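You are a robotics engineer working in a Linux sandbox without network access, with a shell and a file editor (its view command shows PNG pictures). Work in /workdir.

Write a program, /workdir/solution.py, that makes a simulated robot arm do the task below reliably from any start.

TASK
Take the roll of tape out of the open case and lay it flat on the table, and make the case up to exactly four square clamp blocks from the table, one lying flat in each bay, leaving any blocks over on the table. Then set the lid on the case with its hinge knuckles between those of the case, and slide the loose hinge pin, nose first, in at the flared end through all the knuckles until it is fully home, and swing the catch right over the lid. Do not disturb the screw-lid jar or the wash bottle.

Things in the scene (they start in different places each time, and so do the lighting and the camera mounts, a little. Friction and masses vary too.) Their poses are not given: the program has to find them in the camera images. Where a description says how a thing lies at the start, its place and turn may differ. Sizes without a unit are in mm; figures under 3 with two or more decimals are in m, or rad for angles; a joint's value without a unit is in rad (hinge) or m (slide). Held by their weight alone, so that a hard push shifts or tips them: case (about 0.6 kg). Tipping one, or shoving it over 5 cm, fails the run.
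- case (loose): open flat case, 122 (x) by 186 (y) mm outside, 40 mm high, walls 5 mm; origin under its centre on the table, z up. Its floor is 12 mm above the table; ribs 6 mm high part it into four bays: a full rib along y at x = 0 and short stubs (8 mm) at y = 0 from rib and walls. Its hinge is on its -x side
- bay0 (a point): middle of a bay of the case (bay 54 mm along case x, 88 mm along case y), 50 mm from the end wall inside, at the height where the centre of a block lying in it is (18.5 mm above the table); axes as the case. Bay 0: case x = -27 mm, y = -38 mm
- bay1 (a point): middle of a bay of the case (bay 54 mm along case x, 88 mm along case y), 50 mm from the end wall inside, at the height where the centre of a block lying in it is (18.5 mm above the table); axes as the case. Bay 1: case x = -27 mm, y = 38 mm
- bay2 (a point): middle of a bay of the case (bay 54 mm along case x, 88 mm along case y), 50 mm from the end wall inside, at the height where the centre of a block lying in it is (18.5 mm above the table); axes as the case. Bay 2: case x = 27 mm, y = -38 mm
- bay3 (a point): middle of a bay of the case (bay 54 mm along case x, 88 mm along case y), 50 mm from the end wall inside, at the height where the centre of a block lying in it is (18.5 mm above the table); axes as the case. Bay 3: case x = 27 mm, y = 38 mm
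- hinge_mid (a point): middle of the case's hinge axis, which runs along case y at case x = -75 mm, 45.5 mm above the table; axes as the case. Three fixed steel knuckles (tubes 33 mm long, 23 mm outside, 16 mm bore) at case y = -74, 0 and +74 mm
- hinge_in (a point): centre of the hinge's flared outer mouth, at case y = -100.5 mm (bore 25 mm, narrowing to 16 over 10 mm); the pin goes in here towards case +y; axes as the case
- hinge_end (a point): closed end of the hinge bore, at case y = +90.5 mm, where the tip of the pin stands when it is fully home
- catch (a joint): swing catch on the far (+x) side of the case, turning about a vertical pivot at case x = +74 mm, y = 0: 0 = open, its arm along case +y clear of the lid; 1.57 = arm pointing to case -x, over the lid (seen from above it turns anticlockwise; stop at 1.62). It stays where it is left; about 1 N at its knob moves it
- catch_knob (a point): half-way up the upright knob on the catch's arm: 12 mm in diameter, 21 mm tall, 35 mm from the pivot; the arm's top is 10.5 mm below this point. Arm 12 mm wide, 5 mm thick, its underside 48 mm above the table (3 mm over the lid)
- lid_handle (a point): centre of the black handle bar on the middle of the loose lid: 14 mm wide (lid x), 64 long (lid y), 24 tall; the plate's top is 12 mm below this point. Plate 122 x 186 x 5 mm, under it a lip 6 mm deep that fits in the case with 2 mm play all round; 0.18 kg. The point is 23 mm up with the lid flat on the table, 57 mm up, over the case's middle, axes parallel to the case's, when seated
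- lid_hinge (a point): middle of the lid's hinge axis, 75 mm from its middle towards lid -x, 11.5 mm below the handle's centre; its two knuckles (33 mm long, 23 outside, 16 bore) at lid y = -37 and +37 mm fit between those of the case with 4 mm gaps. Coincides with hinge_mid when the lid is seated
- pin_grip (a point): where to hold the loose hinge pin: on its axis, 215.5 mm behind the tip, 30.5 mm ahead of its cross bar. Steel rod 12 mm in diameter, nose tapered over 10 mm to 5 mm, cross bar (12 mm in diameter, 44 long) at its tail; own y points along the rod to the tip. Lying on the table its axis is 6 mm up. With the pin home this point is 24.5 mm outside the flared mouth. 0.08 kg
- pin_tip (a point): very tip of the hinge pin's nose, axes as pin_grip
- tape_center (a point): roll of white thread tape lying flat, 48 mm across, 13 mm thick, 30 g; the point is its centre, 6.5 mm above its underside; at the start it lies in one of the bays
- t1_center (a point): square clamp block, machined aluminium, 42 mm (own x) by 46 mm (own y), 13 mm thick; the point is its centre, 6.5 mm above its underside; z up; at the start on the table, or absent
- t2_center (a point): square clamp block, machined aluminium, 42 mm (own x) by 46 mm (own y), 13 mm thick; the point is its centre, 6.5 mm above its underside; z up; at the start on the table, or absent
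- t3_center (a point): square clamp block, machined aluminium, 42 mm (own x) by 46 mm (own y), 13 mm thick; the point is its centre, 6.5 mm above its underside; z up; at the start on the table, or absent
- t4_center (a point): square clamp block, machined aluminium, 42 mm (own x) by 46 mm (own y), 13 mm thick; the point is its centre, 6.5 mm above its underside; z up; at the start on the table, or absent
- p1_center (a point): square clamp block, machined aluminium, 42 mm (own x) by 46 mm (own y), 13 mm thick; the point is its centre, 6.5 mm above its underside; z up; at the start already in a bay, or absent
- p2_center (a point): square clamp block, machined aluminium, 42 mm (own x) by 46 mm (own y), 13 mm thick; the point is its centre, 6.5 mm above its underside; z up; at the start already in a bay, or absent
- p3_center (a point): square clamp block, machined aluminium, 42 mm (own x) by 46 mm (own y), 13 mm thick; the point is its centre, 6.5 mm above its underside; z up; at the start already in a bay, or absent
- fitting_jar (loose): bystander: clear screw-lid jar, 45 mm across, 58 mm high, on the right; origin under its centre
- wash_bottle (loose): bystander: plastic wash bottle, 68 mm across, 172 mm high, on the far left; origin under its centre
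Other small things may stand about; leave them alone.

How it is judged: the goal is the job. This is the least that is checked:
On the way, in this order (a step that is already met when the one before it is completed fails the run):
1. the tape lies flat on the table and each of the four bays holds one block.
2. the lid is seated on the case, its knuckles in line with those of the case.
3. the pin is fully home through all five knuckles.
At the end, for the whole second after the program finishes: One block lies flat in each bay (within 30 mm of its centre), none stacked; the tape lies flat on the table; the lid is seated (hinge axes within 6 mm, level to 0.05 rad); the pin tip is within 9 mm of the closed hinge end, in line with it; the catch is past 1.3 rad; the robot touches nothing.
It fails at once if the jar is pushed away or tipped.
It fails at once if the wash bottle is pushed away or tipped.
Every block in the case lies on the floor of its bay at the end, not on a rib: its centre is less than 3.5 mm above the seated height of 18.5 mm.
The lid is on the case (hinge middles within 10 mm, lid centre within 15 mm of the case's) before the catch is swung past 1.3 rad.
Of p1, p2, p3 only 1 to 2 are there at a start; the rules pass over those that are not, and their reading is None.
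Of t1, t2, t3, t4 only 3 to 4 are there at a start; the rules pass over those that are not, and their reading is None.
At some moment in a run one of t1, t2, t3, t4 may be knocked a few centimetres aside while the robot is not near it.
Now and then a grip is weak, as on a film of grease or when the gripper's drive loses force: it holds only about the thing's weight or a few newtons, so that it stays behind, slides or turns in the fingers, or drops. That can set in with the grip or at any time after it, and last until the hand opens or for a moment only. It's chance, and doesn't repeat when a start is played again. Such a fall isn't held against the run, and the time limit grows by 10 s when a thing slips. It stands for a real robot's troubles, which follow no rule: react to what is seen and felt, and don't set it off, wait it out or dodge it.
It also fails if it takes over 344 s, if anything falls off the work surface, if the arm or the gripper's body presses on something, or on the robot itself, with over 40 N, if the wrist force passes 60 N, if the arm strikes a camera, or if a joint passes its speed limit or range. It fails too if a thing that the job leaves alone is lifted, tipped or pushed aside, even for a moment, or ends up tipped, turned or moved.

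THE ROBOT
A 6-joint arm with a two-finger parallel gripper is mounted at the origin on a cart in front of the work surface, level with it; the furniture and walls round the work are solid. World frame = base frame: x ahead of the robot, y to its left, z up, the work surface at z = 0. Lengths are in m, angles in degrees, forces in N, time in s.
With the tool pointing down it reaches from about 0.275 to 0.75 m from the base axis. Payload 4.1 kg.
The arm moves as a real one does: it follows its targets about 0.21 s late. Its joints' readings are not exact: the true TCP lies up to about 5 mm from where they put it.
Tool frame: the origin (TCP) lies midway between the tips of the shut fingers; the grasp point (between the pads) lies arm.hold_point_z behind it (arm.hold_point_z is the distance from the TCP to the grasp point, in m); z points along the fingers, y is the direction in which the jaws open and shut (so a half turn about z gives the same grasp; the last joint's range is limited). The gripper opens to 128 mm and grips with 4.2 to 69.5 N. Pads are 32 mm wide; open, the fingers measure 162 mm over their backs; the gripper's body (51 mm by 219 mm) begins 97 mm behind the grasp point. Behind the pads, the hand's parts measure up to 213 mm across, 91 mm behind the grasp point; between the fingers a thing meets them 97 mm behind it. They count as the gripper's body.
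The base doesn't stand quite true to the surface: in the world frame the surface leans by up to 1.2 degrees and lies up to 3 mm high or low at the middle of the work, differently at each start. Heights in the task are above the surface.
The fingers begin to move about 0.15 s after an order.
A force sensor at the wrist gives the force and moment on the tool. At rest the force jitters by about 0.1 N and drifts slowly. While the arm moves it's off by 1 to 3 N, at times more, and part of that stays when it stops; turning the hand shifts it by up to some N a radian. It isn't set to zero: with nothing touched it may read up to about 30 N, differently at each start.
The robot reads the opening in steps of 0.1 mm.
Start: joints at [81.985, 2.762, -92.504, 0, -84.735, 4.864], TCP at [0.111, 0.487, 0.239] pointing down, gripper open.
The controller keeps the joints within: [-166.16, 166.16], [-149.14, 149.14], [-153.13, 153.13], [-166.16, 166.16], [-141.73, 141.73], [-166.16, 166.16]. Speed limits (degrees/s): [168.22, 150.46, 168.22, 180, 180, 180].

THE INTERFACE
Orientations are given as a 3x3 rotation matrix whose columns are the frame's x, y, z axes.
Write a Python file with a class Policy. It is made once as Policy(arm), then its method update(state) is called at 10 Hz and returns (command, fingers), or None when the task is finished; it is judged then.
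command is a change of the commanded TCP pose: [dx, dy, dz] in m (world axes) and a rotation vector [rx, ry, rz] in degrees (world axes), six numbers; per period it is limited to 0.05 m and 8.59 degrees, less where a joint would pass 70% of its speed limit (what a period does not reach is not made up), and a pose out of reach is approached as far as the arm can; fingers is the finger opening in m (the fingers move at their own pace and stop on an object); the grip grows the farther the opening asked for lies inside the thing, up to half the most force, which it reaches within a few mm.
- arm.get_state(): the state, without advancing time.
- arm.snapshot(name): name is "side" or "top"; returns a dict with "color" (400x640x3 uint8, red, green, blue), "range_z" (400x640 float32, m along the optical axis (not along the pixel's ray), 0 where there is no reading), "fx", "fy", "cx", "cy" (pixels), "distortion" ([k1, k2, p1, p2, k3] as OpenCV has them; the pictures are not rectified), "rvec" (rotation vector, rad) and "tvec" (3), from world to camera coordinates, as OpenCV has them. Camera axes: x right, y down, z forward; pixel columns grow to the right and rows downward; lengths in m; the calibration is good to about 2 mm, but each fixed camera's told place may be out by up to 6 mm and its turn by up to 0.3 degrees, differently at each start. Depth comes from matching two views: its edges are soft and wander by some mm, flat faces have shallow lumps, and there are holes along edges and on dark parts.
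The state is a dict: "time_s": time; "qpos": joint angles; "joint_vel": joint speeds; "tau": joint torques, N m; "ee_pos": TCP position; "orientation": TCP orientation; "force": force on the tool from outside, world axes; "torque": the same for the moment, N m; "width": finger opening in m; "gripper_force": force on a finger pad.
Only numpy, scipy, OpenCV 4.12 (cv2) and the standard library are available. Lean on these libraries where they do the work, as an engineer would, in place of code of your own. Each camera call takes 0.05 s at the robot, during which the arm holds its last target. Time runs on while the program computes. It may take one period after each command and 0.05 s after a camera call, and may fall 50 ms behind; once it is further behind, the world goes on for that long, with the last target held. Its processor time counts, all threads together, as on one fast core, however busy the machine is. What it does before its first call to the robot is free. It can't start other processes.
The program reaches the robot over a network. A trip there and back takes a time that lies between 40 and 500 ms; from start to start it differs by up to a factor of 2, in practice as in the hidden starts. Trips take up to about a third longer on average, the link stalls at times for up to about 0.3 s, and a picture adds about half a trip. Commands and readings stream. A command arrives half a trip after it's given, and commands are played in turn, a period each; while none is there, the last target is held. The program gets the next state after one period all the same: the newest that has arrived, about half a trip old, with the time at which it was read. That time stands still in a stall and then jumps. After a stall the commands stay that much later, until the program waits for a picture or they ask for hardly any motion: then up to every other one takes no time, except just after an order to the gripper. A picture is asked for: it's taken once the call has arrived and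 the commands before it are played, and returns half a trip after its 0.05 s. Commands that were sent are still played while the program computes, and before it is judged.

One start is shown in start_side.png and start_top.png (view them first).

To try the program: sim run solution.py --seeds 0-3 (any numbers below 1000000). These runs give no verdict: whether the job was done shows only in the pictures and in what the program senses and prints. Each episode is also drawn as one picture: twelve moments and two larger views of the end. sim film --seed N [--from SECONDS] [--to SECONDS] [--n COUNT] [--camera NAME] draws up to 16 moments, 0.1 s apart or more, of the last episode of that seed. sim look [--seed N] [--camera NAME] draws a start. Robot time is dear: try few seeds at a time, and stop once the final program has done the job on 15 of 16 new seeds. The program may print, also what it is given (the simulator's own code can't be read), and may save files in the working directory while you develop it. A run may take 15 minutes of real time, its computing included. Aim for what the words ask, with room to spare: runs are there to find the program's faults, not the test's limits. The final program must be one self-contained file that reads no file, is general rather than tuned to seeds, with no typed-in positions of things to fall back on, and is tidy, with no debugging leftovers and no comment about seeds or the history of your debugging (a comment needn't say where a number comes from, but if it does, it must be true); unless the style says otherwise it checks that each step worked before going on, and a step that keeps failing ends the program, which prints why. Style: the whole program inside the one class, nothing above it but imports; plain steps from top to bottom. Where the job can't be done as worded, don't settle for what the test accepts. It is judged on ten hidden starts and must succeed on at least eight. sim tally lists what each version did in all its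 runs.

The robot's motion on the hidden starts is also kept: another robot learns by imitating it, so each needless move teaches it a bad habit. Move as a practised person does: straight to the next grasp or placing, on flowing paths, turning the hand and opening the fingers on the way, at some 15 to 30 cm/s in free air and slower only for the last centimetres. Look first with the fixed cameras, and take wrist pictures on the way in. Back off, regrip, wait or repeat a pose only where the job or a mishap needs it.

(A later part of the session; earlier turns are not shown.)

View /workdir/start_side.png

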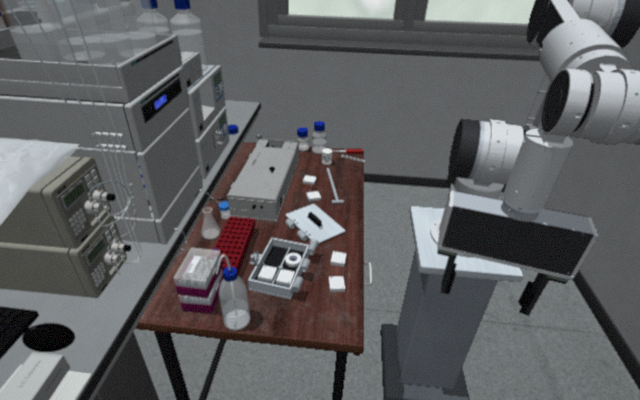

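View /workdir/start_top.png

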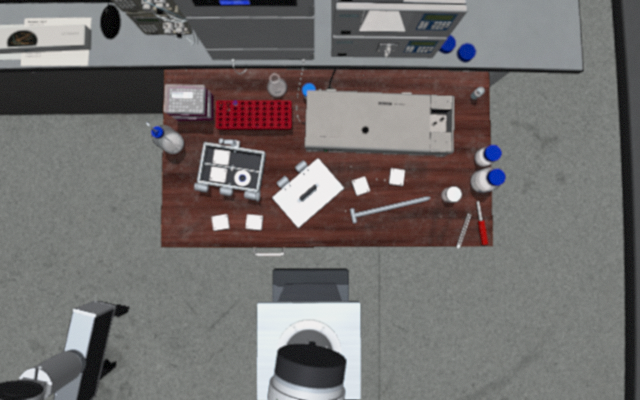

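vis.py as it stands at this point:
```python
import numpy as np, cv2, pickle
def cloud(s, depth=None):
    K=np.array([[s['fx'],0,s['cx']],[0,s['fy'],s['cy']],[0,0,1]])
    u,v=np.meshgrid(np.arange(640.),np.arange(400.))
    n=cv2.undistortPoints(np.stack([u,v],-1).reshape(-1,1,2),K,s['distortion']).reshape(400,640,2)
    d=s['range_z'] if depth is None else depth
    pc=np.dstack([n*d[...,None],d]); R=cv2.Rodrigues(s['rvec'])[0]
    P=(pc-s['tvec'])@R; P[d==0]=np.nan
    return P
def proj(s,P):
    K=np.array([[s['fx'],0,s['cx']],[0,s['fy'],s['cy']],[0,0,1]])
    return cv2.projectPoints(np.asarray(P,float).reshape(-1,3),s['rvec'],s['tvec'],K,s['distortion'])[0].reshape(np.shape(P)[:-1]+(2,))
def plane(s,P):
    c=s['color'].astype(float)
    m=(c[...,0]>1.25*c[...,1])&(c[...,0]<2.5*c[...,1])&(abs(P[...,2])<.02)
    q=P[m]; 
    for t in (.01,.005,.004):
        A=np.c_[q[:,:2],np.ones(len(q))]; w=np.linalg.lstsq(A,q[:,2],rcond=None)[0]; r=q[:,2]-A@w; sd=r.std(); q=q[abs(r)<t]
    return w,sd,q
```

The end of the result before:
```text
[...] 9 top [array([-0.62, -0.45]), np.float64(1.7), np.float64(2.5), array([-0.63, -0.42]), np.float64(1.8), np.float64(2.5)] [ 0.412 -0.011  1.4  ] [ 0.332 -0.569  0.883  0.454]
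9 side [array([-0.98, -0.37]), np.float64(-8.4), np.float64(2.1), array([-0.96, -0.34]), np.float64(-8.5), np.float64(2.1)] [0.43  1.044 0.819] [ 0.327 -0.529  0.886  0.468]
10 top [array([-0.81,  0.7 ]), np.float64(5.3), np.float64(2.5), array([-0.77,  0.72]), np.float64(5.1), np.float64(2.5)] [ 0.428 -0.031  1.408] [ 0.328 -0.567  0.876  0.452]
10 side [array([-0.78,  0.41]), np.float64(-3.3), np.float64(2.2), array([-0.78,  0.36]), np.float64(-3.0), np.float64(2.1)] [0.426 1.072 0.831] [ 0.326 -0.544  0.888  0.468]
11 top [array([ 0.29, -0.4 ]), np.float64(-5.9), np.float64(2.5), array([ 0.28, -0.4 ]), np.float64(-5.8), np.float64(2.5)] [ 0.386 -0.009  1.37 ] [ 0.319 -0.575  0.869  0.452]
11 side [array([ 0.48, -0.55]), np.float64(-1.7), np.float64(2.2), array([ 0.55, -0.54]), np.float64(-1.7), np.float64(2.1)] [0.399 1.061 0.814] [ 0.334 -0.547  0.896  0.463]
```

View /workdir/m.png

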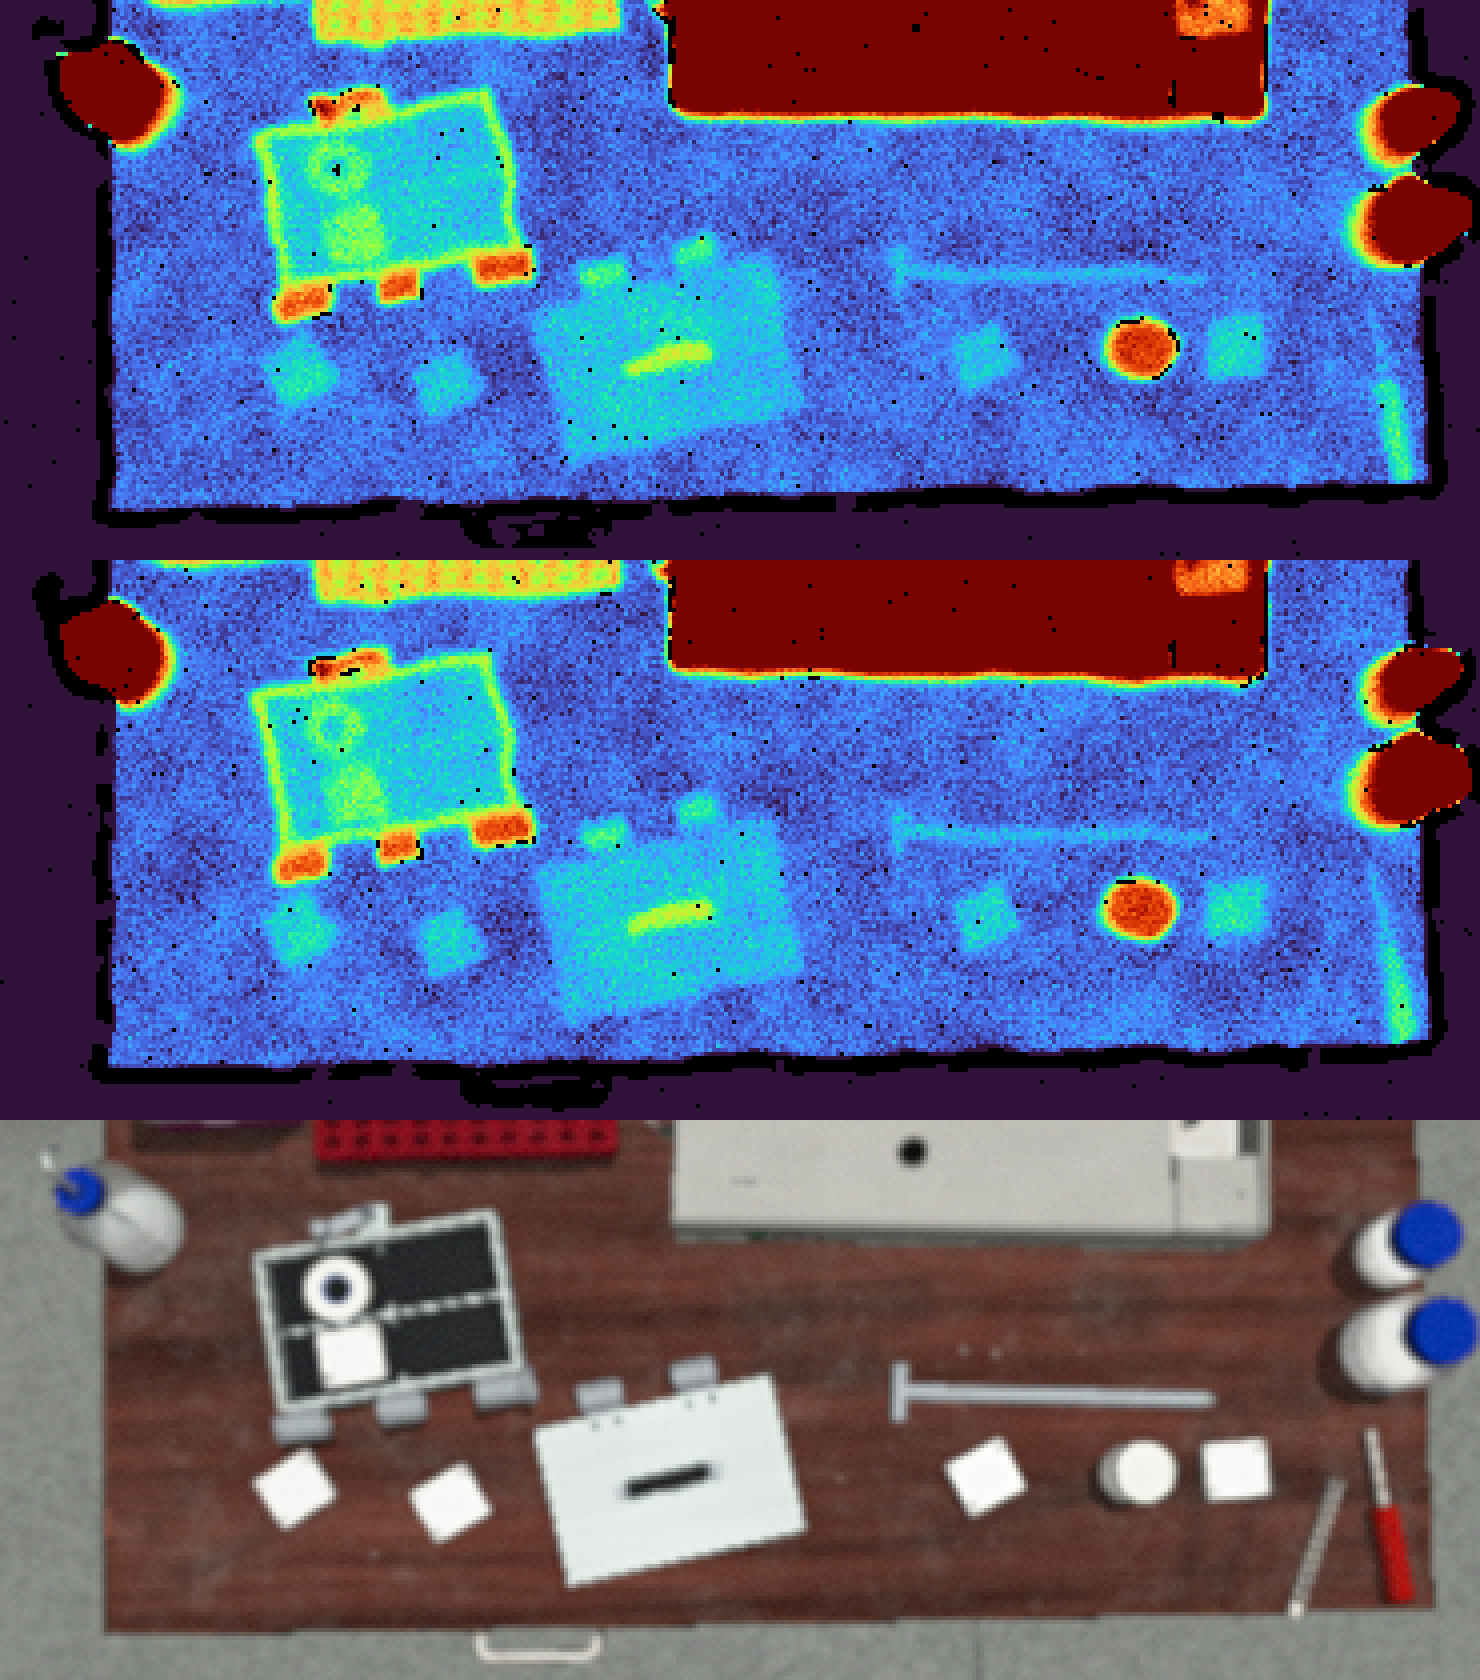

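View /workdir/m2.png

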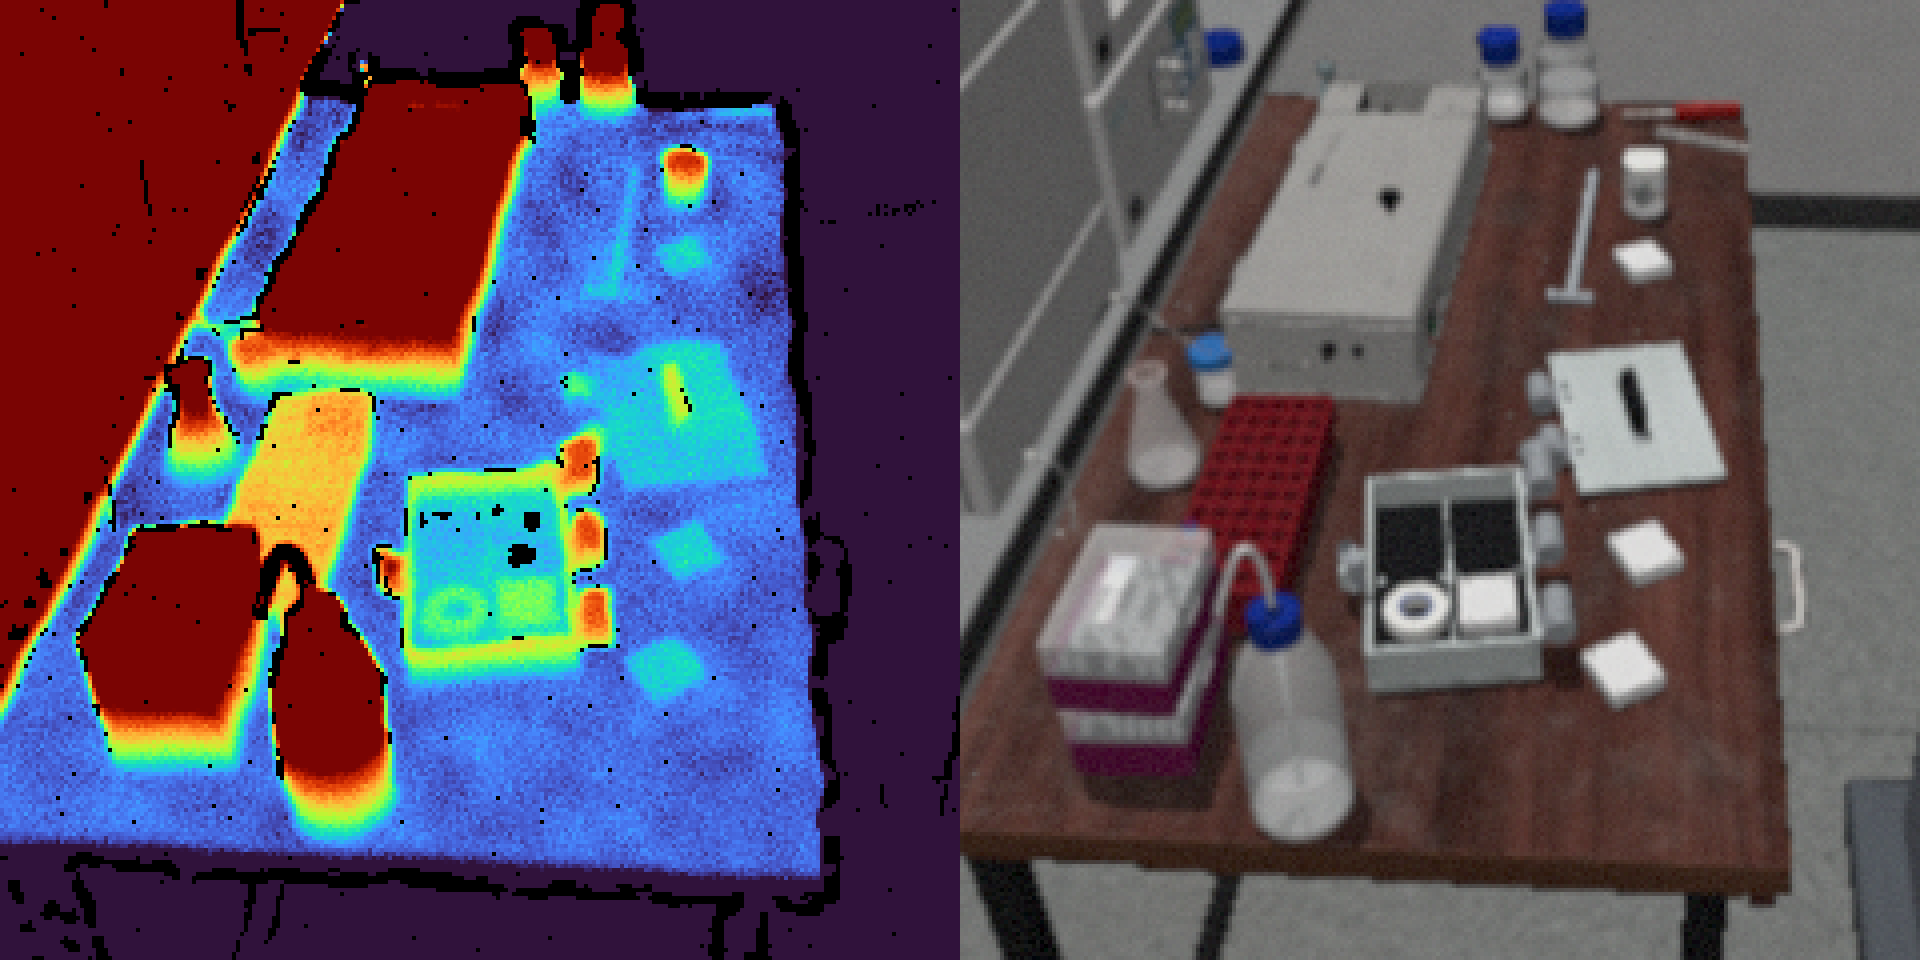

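```bash
cd /workdir; cat > exp1.py <<'E'
import numpy as np, pickle
from scipy.spatial.transform import Rotation as Ro
class Policy:
    def __init__(s, arm):
        s.arm=arm; s.g=s.run(); s.log=[]; s.pics=[]; s.w=.128
    def update(s, st):
        s.st=st
        r=next(s.g,None)
        s.log.append((st,s.p.copy(),s.R.copy(),s.w))
        if r is None: pickle.dump((s.log,s.pics),open('data/exp1.pkl','wb'))
        return r
    def down(s,yaw):
        a=np.radians(yaw); return np.array([[np.cos(a),np.sin(a),0],[np.sin(a),-np.cos(a),0],[0,0,-1]])
    def step(s,p,R):
        c=np.r_[p-s.p,Ro.from_matrix(R@s.R.T).as_rotvec(degrees=True)]; s.p=p.copy(); s.R=R
        return c,s.w
    def go(s,p,yaw,w):
        p=np.array(p);p0=s.p.copy();R0=s.R; rv=Ro.from_matrix(s.down(yaw)@R0.T).as_rotvec(); s.w=w
        n=int(10*max(np.linalg.norm(p-p0)/.18,np.linalg.norm(rv)/.7,.8))
        for i in range(1,n+1):
            t=i/n;t=t*t*(3-2*t); yield s.step(p0+(p-p0)*t,Ro.from_rotvec(rv*t).as_matrix()@R0)
    def wait(s,n):
        for i in range(n): yield s.step(s.p,s.R)
    def pic(s):
        yield from s.wait(8)
        s.pics.append((s.arm.snapshot('top'),s.arm.snapshot('side'),s.arm.get_state()))
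    def run(s):
        s.p=s.st['ee_pos'].copy(); s.R=s.st['orientation'].copy()
        yield from s.pic()
        for p,y,w in [((.3,.6,.42),90,.06),((.3,.6,.42),45,.06),((.3,.6,.42),0,.06),((.3,.6,.42),-90,.0),((.5,.25,.2),-45,.06),((.52,.25,.1),0,.06),((.52,.25,.1),90,.06),((.42,.28,.08),30,.08),((.42,.06,.08),90,.06),((.45,-.15,.08),90,.06),((.45,-.3,.12),0,.08),((.38,-.07,.03),0,.02)]:
            yield from s.go(p,y,w); yield from s.pic()
        f0=s.st['force'].copy()
        while s.st['force'][2]-f0[2]<6 and s.p[2]>-.02:
            yield s.step(s.p-[0,0,.0003],s.R)
        yield from s.pic()
        yield from s.go((.38,-.07,.05),0,.02)
E
sim run exp1.py --seeds 1; python3 -c "
from vis import *
np.set_printoptions(precision=2,suppress=True,linewidth=200)
log,pics=pickle.load(open('data/exp1.pkl','rb'))
for st,p,R,w in log[5:45]+log[-45:]: print(round(st['time_s'],2),p*1e3,st['ee_pos']*1e3,st['force'],st['torque'],w,st['width'])
cv2.imwrite('m.png',np.vstack([np.hstack([p[1]['color'][...,::-1] for p in pics[i:i+3]]) for i in (1,4,7,10)]))
cv2.imwrite('m2.png',np.vstack([np.hstack([p[0]['color'][...,::-1] for p in pics[i:i+3]]) for i in (1,4,7,10)]))
"; python3 -c "import matplotlib"
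```

View /workdir/m.png

View /workdir/m2.png

```text
seed 1: ran (54.13 s)
  peaks (forces smoothed over 0.04 s; joint_speed as a share of its limit): {'wrist_N': 32.72, 'joint_speed': 0.48}
seed 1 drawn, picture: /workdir/pics/film_13_1.png
1 run
0.34 [111.36 486.87 237.78] [111.36 486.87 237.78] [ 1.52 -9.67 -4.23] [-0.1   0.03 -0.1 ] 0.128 0.12823199999999998
0.43 [111.36 486.87 237.78] [111.36 486.87 237.77] [ 1.38 -9.58 -4.44] [-0.12  0.04 -0.09] 0.128 0.127998
0.56 [111.36 486.87 237.78] [111.36 486.87 237.77] [ 1.42 -9.52 -4.2 ] [-0.12  0.04 -0.1 ] 0.128 0.127998
0.66 [113.76 488.32 240.1 ] [111.36 486.87 237.78] [ 1.51 -9.63 -4.42] [-0.11  0.02 -0.11] 0.06 0.127998
1.75 [120.53 492.37 246.63] [111.36 486.87 237.78] [ 1.41 -9.61 -4.16] [-0.1   0.02 -0.09] 0.06 0.127998
1.85 [130.98 498.64 256.73] [111.36 486.87 237.78] [ 1.45 -9.56 -4.23] [-0.12  0.02 -0.09] 0.06 0.127998
1.94 [144.45 506.72 269.74] [111.36 486.88 237.78] [ 1.51 -9.63 -4.28] [-0.11  0.02 -0.1 ] 0.06 0.127998
2.04 [160.27 516.2  285.02] [111.36 486.88 237.78] [ 1.36 -9.6  -4.41] [-0.11  0.02 -0.11] 0.06 0.127998
2.14 [177.76 526.69 301.92] [111.92 487.18 238.68] [ 0.89 -9.23 -5.01] [-0.13  0.07 -0.1 ] 0.06 0.123435
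2.25 [196.26 537.79 319.79] [115.6  489.18 242.93] [ 1.8  -9.16 -5.13] [-0.14  0.09 -0.11] 0.06 0.103311
2.35 [215.1  549.09 337.99] [122.93 494.1  250.5 ] [ 1.51 -9.29 -4.49] [-0.13  0.07 -0.11] 0.06 0.082368
2.44 [233.6  560.18 355.86] [132.15 500.01 259.43] [ 0.86 -9.75 -4.72] [-0.13  0.07 -0.1 ] 0.06 0.065052
2.55 [251.09 570.67 372.76] [146.01 508.28 272.73] [ 1.3  -9.27 -5.18] [-0.13  0.07 -0.11] 0.06 0.060489
2.63 [266.91 580.16 388.04] [158.72 516.03 285.12] [ 1.37 -9.36 -4.11] [-0.12  0.05 -0.09] 0.06 0.060138
2.74 [280.38 588.23 401.05] [177.19 527.37 303.13] [  1.21 -10.01  -3.2 ] [-0.13  0.05 -0.1 ] 0.06 0.060021
2.85 [290.83 594.5  411.15] [196.97 539.4  322.27] [ 1.97 -9.64 -4.35] [-0.12  0.03 -0.08] 0.06 0.060021
2.95 [297.6  598.56 417.68] [215.63 550.66 340.24] [ 0.45 -9.93 -3.98] [-0.1   0.01 -0.08] 0.06 0.060021
3.05 [300. 600. 420.] [233.93 561.86 357.71] [  1.86 -10.28  -4.56] [-0.1  -0.01 -0.08] 0.06 0.060021
3.13 [300. 600. 420.] [247.63 570.17 370.37] [ 1.2  -9.01 -3.64] [-0.09 -0.   -0.09] 0.06 0.060021
3.25 [300. 600. 420.] [264.9  579.91 387.12] [ 2.42 -8.72 -4.97] [-0.12  0.01 -0.08] 0.06 0.060021
3.35 [300. 600. 420.] [278.45 588.16 400.33] [ 1.26 -9.78 -4.31] [-0.11 -0.03 -0.07] 0.06 0.060021
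3.44 [300. 600. 420.] [288.73 594.66 409.48] [ 2.1  -9.63 -2.7 ] [-0.1  -0.02 -0.07] 0.06 0.060021
3.55 [300. 600. 420.] [297.22 600.34 415.26] [ 2.3  -8.58 -4.14] [-0.08 -0.04 -0.08] 0.06 0.060021
3.64 [300. 600. 420.] [300.8  602.69 416.46] [ 2.41 -9.14 -4.81] [-0.08 -0.02 -0.07] 0.06 0.060021
3.75 [300. 600. 420.] [301.47 602.18 416.93] [ 2.37 -8.75 -5.08] [-0.11 -0.01 -0.07] 0.06 0.060021
3.85 [300. 600. 420.] [300.68 600.36 418.9 ] [ 1.82 -9.15 -4.75] [-0.14  0.02 -0.07] 0.06 0.060021
3.95 [300. 600. 420.] [300.21 599.49 421.54] [ 1.39 -9.5  -4.39] [-0.13  0.02 -0.07] 0.06 0.060021
5.07 [300. 600. 420.] [300.12 600.52 420.73] [ 1.27 -9.39 -4.57] [-0.11  0.01 -0.05] 0.06 0.060021
5.16 [300. 600. 420.] [300.12 600.51 420.73] [ 1.29 -9.31 -4.64] [-0.13  0.02 -0.05] 0.06 0.060021
5.27 [300. 600. 420.] [300.12 600.52 420.73] [ 1.22 -9.17 -4.59] [-0.12  0.02 -0.06] 0.06 0.060021
5.37 [300. 600. 420.] [300.12 600.52 420.77] [ 1.29 -9.23 -4.41] [-0.11  0.02 -0.07] 0.06 0.060021
5.46 [300. 600. 420.] [300.13 600.53 420.77] [ 1.35 -9.48 -4.35] [-0.11  0.02 -0.05] 0.06 0.060021
5.57 [300. 600. 420.] [300.13 600.52 420.77] [ 2.29 -9.09 -4.03] [-0.12  0.01 -0.07] 0.06 0.060021
5.67 [300. 600. 420.] [300.13 600.53 420.77] [ 1.69 -9.64 -4.43] [-0.12  0.02 -0.07] 0.06 0.060021
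5.77 [300. 600. 420.] [300.07 600.55 420.77] [ 1.51 -9.33 -4.46] [-0.11  0.01 -0.08] 0.06 0.060021
5.84 [300. 600. 420.] [300.01 600.58 420.77] [ 1.58 -9.35 -4.14] [-0.11  0.01 -0.09] 0.06 0.060021
5.94 [300. 600. 420.] [299.95 600.61 420.77] [ 1.31 -9.58 -4.53] [-0.13  0.04 -0.12] 0.06 0.060021
6.07 [300. 600. 420.] [299.89 600.65 420.77] [ 1.99 -9.78 -3.8 ] [-0.11  0.05 -0.12] 0.06 0.060021
6.17 [300. 600. 420.] [299.83 600.67 420.77] [ 1.49 -9.88 -4.18] [-0.1   0.05 -0.16] 0.06 0.060021
6.26 [300. 600. 420.] [299.78 600.7  420.77] [ 1.33 -8.94 -4.03] [-0.1   0.06 -0.13] 0.06 0.060021
47.12 [380.  -70.   15.6] [380.12 -69.5   18.17] [ 1.01 -9.33 -3.88] [-0.03  0.07 -0.14] 0.02 0.020007
47.21 [380.  -70.   15.3] [380.12 -69.5   17.89] [ 0.82 -9.51 -4.03] [-0.03  0.08 -0.14] 0.02 0.020007
47.32 [380. -70.  15.] [380.11 -69.5   17.57] [ 0.81 -9.49 -4.19] [-0.03  0.09 -0.16] 0.02 0.020007
47.42 [380.  -70.   14.7] [380.11 -69.5   17.27] [ 0.81 -9.83 -3.98] [-0.02  0.08 -0.15] 0.02 0.020007
47.51 [380.  -70.   14.4] [380.11 -69.5   16.99] [ 0.94 -9.71 -3.81] [-0.02  0.07 -0.15] 0.02 0.020007
47.59 [380.  -70.   14.1] [380.11 -69.5   16.74] [ 0.89 -9.97 -3.89] [-0.02  0.07 -0.16] 0.02 0.020007
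47.72 [380.  -70.   13.8] [380.12 -69.5   16.37] [ 1.18 -9.63 -3.9 ] [-0.03  0.08 -0.15] 0.02 0.020007
47.81 [380.  -70.   13.5] [380.11 -69.5   16.09] [ 1.12 -9.55 -3.7 ] [-0.04  0.07 -0.14] 0.02 0.020007
47.91 [380.  -70.   13.2] [380.11 -69.5   15.79] [ 1.13 -9.42 -3.86] [-0.01  0.08 -0.14] 0.02 0.020007
48.0 [380.  -70.   12.9] [380.11 -69.5   15.52] [ 1.28 -9.42 -3.61] [-0.04  0.07 -0.15] 0.02 0.020007
48.12 [380.  -70.   12.6] [380.11 -69.5   15.17] [ 1.25 -9.46 -3.59] [-0.03  0.07 -0.13] 0.02 0.020007
48.21 [380.  -70.   12.3] [380.12 -69.47  14.89] [ 1.65 -9.41 -3.85] [-0.03  0.07 -0.15] 0.02 0.020007
48.32 [380. -70.  12.] [380.11 -69.44  14.56] [ 1.26 -9.44 -3.69] [-0.04  0.06 -0.15] 0.02 0.020007
48.42 [380.  -70.   11.7] [380.11 -69.44  14.26] [ 1.25 -9.34 -3.65] [-0.03  0.05 -0.14] 0.02 0.020007
48.52 [380.  -70.   11.4] [380.11 -69.44  13.96] [ 1.35 -9.37 -3.77] [-0.03  0.07 -0.15] 0.02 0.020007
48.62 [380.  -70.   11.1] [380.11 -69.44  13.66] [ 0.96 -9.52 -4.04] [-0.02  0.08 -0.14] 0.02 0.020007
48.71 [380.  -70.   10.8] [380.11 -69.44  13.38] [ 1.13 -9.49 -3.88] [-0.03  0.08 -0.13] 0.02 0.020007
48.82 [380.  -70.   10.5] [380.11 -69.44  13.06] [ 1.02 -9.43 -3.91] [-0.02  0.06 -0.15] 0.02 0.020007
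48.91 [380.  -70.   10.2] [380.11 -69.44  12.78] [ 1.26 -9.49 -3.75] [-0.03  0.08 -0.16] 0.02 0.020007
49.02 [380.  -70.    9.9] [380.12 -69.44  12.46] [ 1.15 -9.89 -3.72] [-0.03  0.07 -0.16] 0.02 0.020007
49.12 [380.  -70.    9.6] [380.11 -69.44  12.16] [ 1.23 -9.73 -3.77] [-0.03  0.07 -0.16] 0.02 0.020007
49.21 [380.  -70.    9.3] [380.11 -69.44  11.88] [ 1.08 -9.68 -3.66] [-0.02  0.06 -0.14] 0.02 0.020007
49.31 [380. -70.   9.] [380.11 -69.44  11.58] [ 1.23 -9.6  -3.97] [-0.02  0.07 -0.14] 0.02 0.020007
49.41 [380.  -70.    8.7] [380.11 -69.44  11.28] [ 1.06 -9.8  -4.24] [-0.03  0.07 -0.15] 0.02 0.020007
49.51 [380.  -70.    8.4] [380.11 -69.44  10.98] [ 1.07 -9.96 -4.05] [-0.04  0.09 -0.15] 0.02 0.020007
49.62 [380.  -70.    8.1] [380.11 -69.44  10.66] [ 0.99 -9.75 -3.81] [-0.04  0.06 -0.16] 0.02 0.020007
49.72 [380.  -70.    7.8] [380.11 -69.44  10.36] [ 1.06 -9.97 -3.66] [-0.02  0.06 -0.16] 0.02 0.020007
49.82 [380.  -70.    7.5] [380.12 -69.44  10.07] [ 0.77 -9.85 -1.98] [ 0.01  0.1  -0.14] 0.02 0.020007
49.92 [380.  -70.    7.5] [380.13 -69.44   9.94] [-0.5  -9.75  5.79] [ 0.24  0.36 -0.12] 0.02 0.020007
50.02 [380.  -70.    7.5] [380.14 -69.45   9.88] [-1.89 -9.52 10.86] [ 0.39  0.62 -0.08] 0.02 0.020007
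50.11 [380.  -70.    7.5] [380.14 -69.45   9.82] [-3.16 -9.42 16.3 ] [ 0.54  0.85 -0.06] 0.02 0.020007
50.19 [380.  -70.    7.5] [380.15 -69.45   9.76] [-4.45 -9.4  21.78] [ 0.69  1.1  -0.03] 0.02 0.020007
50.31 [380.  -70.    7.5] [380.27 -69.47   9.72] [ -4.92 -10.07  25.89] [ 0.6   1.15 -0.03] 0.02 0.020007
50.41 [380.  -70.    7.5] [380.66 -69.52   9.69] [ -5.17 -10.17  27.62] [ 0.58  1.22 -0.01] 0.02 0.020007
50.52 [380.  -70.    7.5] [380.69 -69.52   9.68] [ -5.44 -10.32  28.55] [0.57 1.23 0.  ] 0.02 0.020007
50.59 [380.  -70.    7.5] [380.69 -69.52   9.68] [ -5.77 -10.36  28.79] [0.58 1.3  0.  ] 0.02 0.020007
50.71 [380.   -70.     9.33] [380.69 -69.53   9.68] [ -5.72 -10.33  28.73] [ 0.6  1.3 -0. ] 0.02 0.020007
51.81 [380.   -70.    14.14] [380.7  -69.52   9.68] [ -5.63 -10.13  28.72] [ 0.58  1.3  -0.  ] 0.02 0.020007
51.89 [380.   -70.    20.95] [380.69 -69.53   9.68] [ -5.66 -10.2   28.78] [ 0.59  1.3  -0.  ] 0.02 0.020007
52.0 [380.   -70.    28.75] [380.69 -69.52   9.68] [ -5.73 -10.23  28.79] [0.58 1.29 0.  ] 0.02 0.020007
52.11 [380.   -70.    36.55] [380.69 -69.52   9.68] [ -5.64 -10.31  28.6 ] [0.58 1.3  0.01] 0.02 0.020007
52.21 [380.   -70.    43.36] [380.69 -69.52   9.77] [ -3.5  -10.45  19.49] [ 0.34  0.9  -0.05] 0.02 0.020007
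52.3 [380.   -70.    48.17] [380.32 -69.47  10.32] [ 1.24 -9.96 -3.96] [-0.04  0.05 -0.15] 0.02 0.020007
52.41 [380. -70.  50.] [378.15 -69.31  13.43] [ 0.63 -8.84 -4.3 ] [-0.02  0.09 -0.14] 0.02 0.020007
52.51 [380. -70.  50.] [378.64 -69.35  20.1 ] [ 0.38 -9.42 -4.03] [-0.02  0.08 -0.14] 0.02 0.020007
Traceback (most recent call last):
  File "<string>", line 1, in <module>
    import matplotlib
ModuleNotFoundError: No module named 'matplotlib'
```

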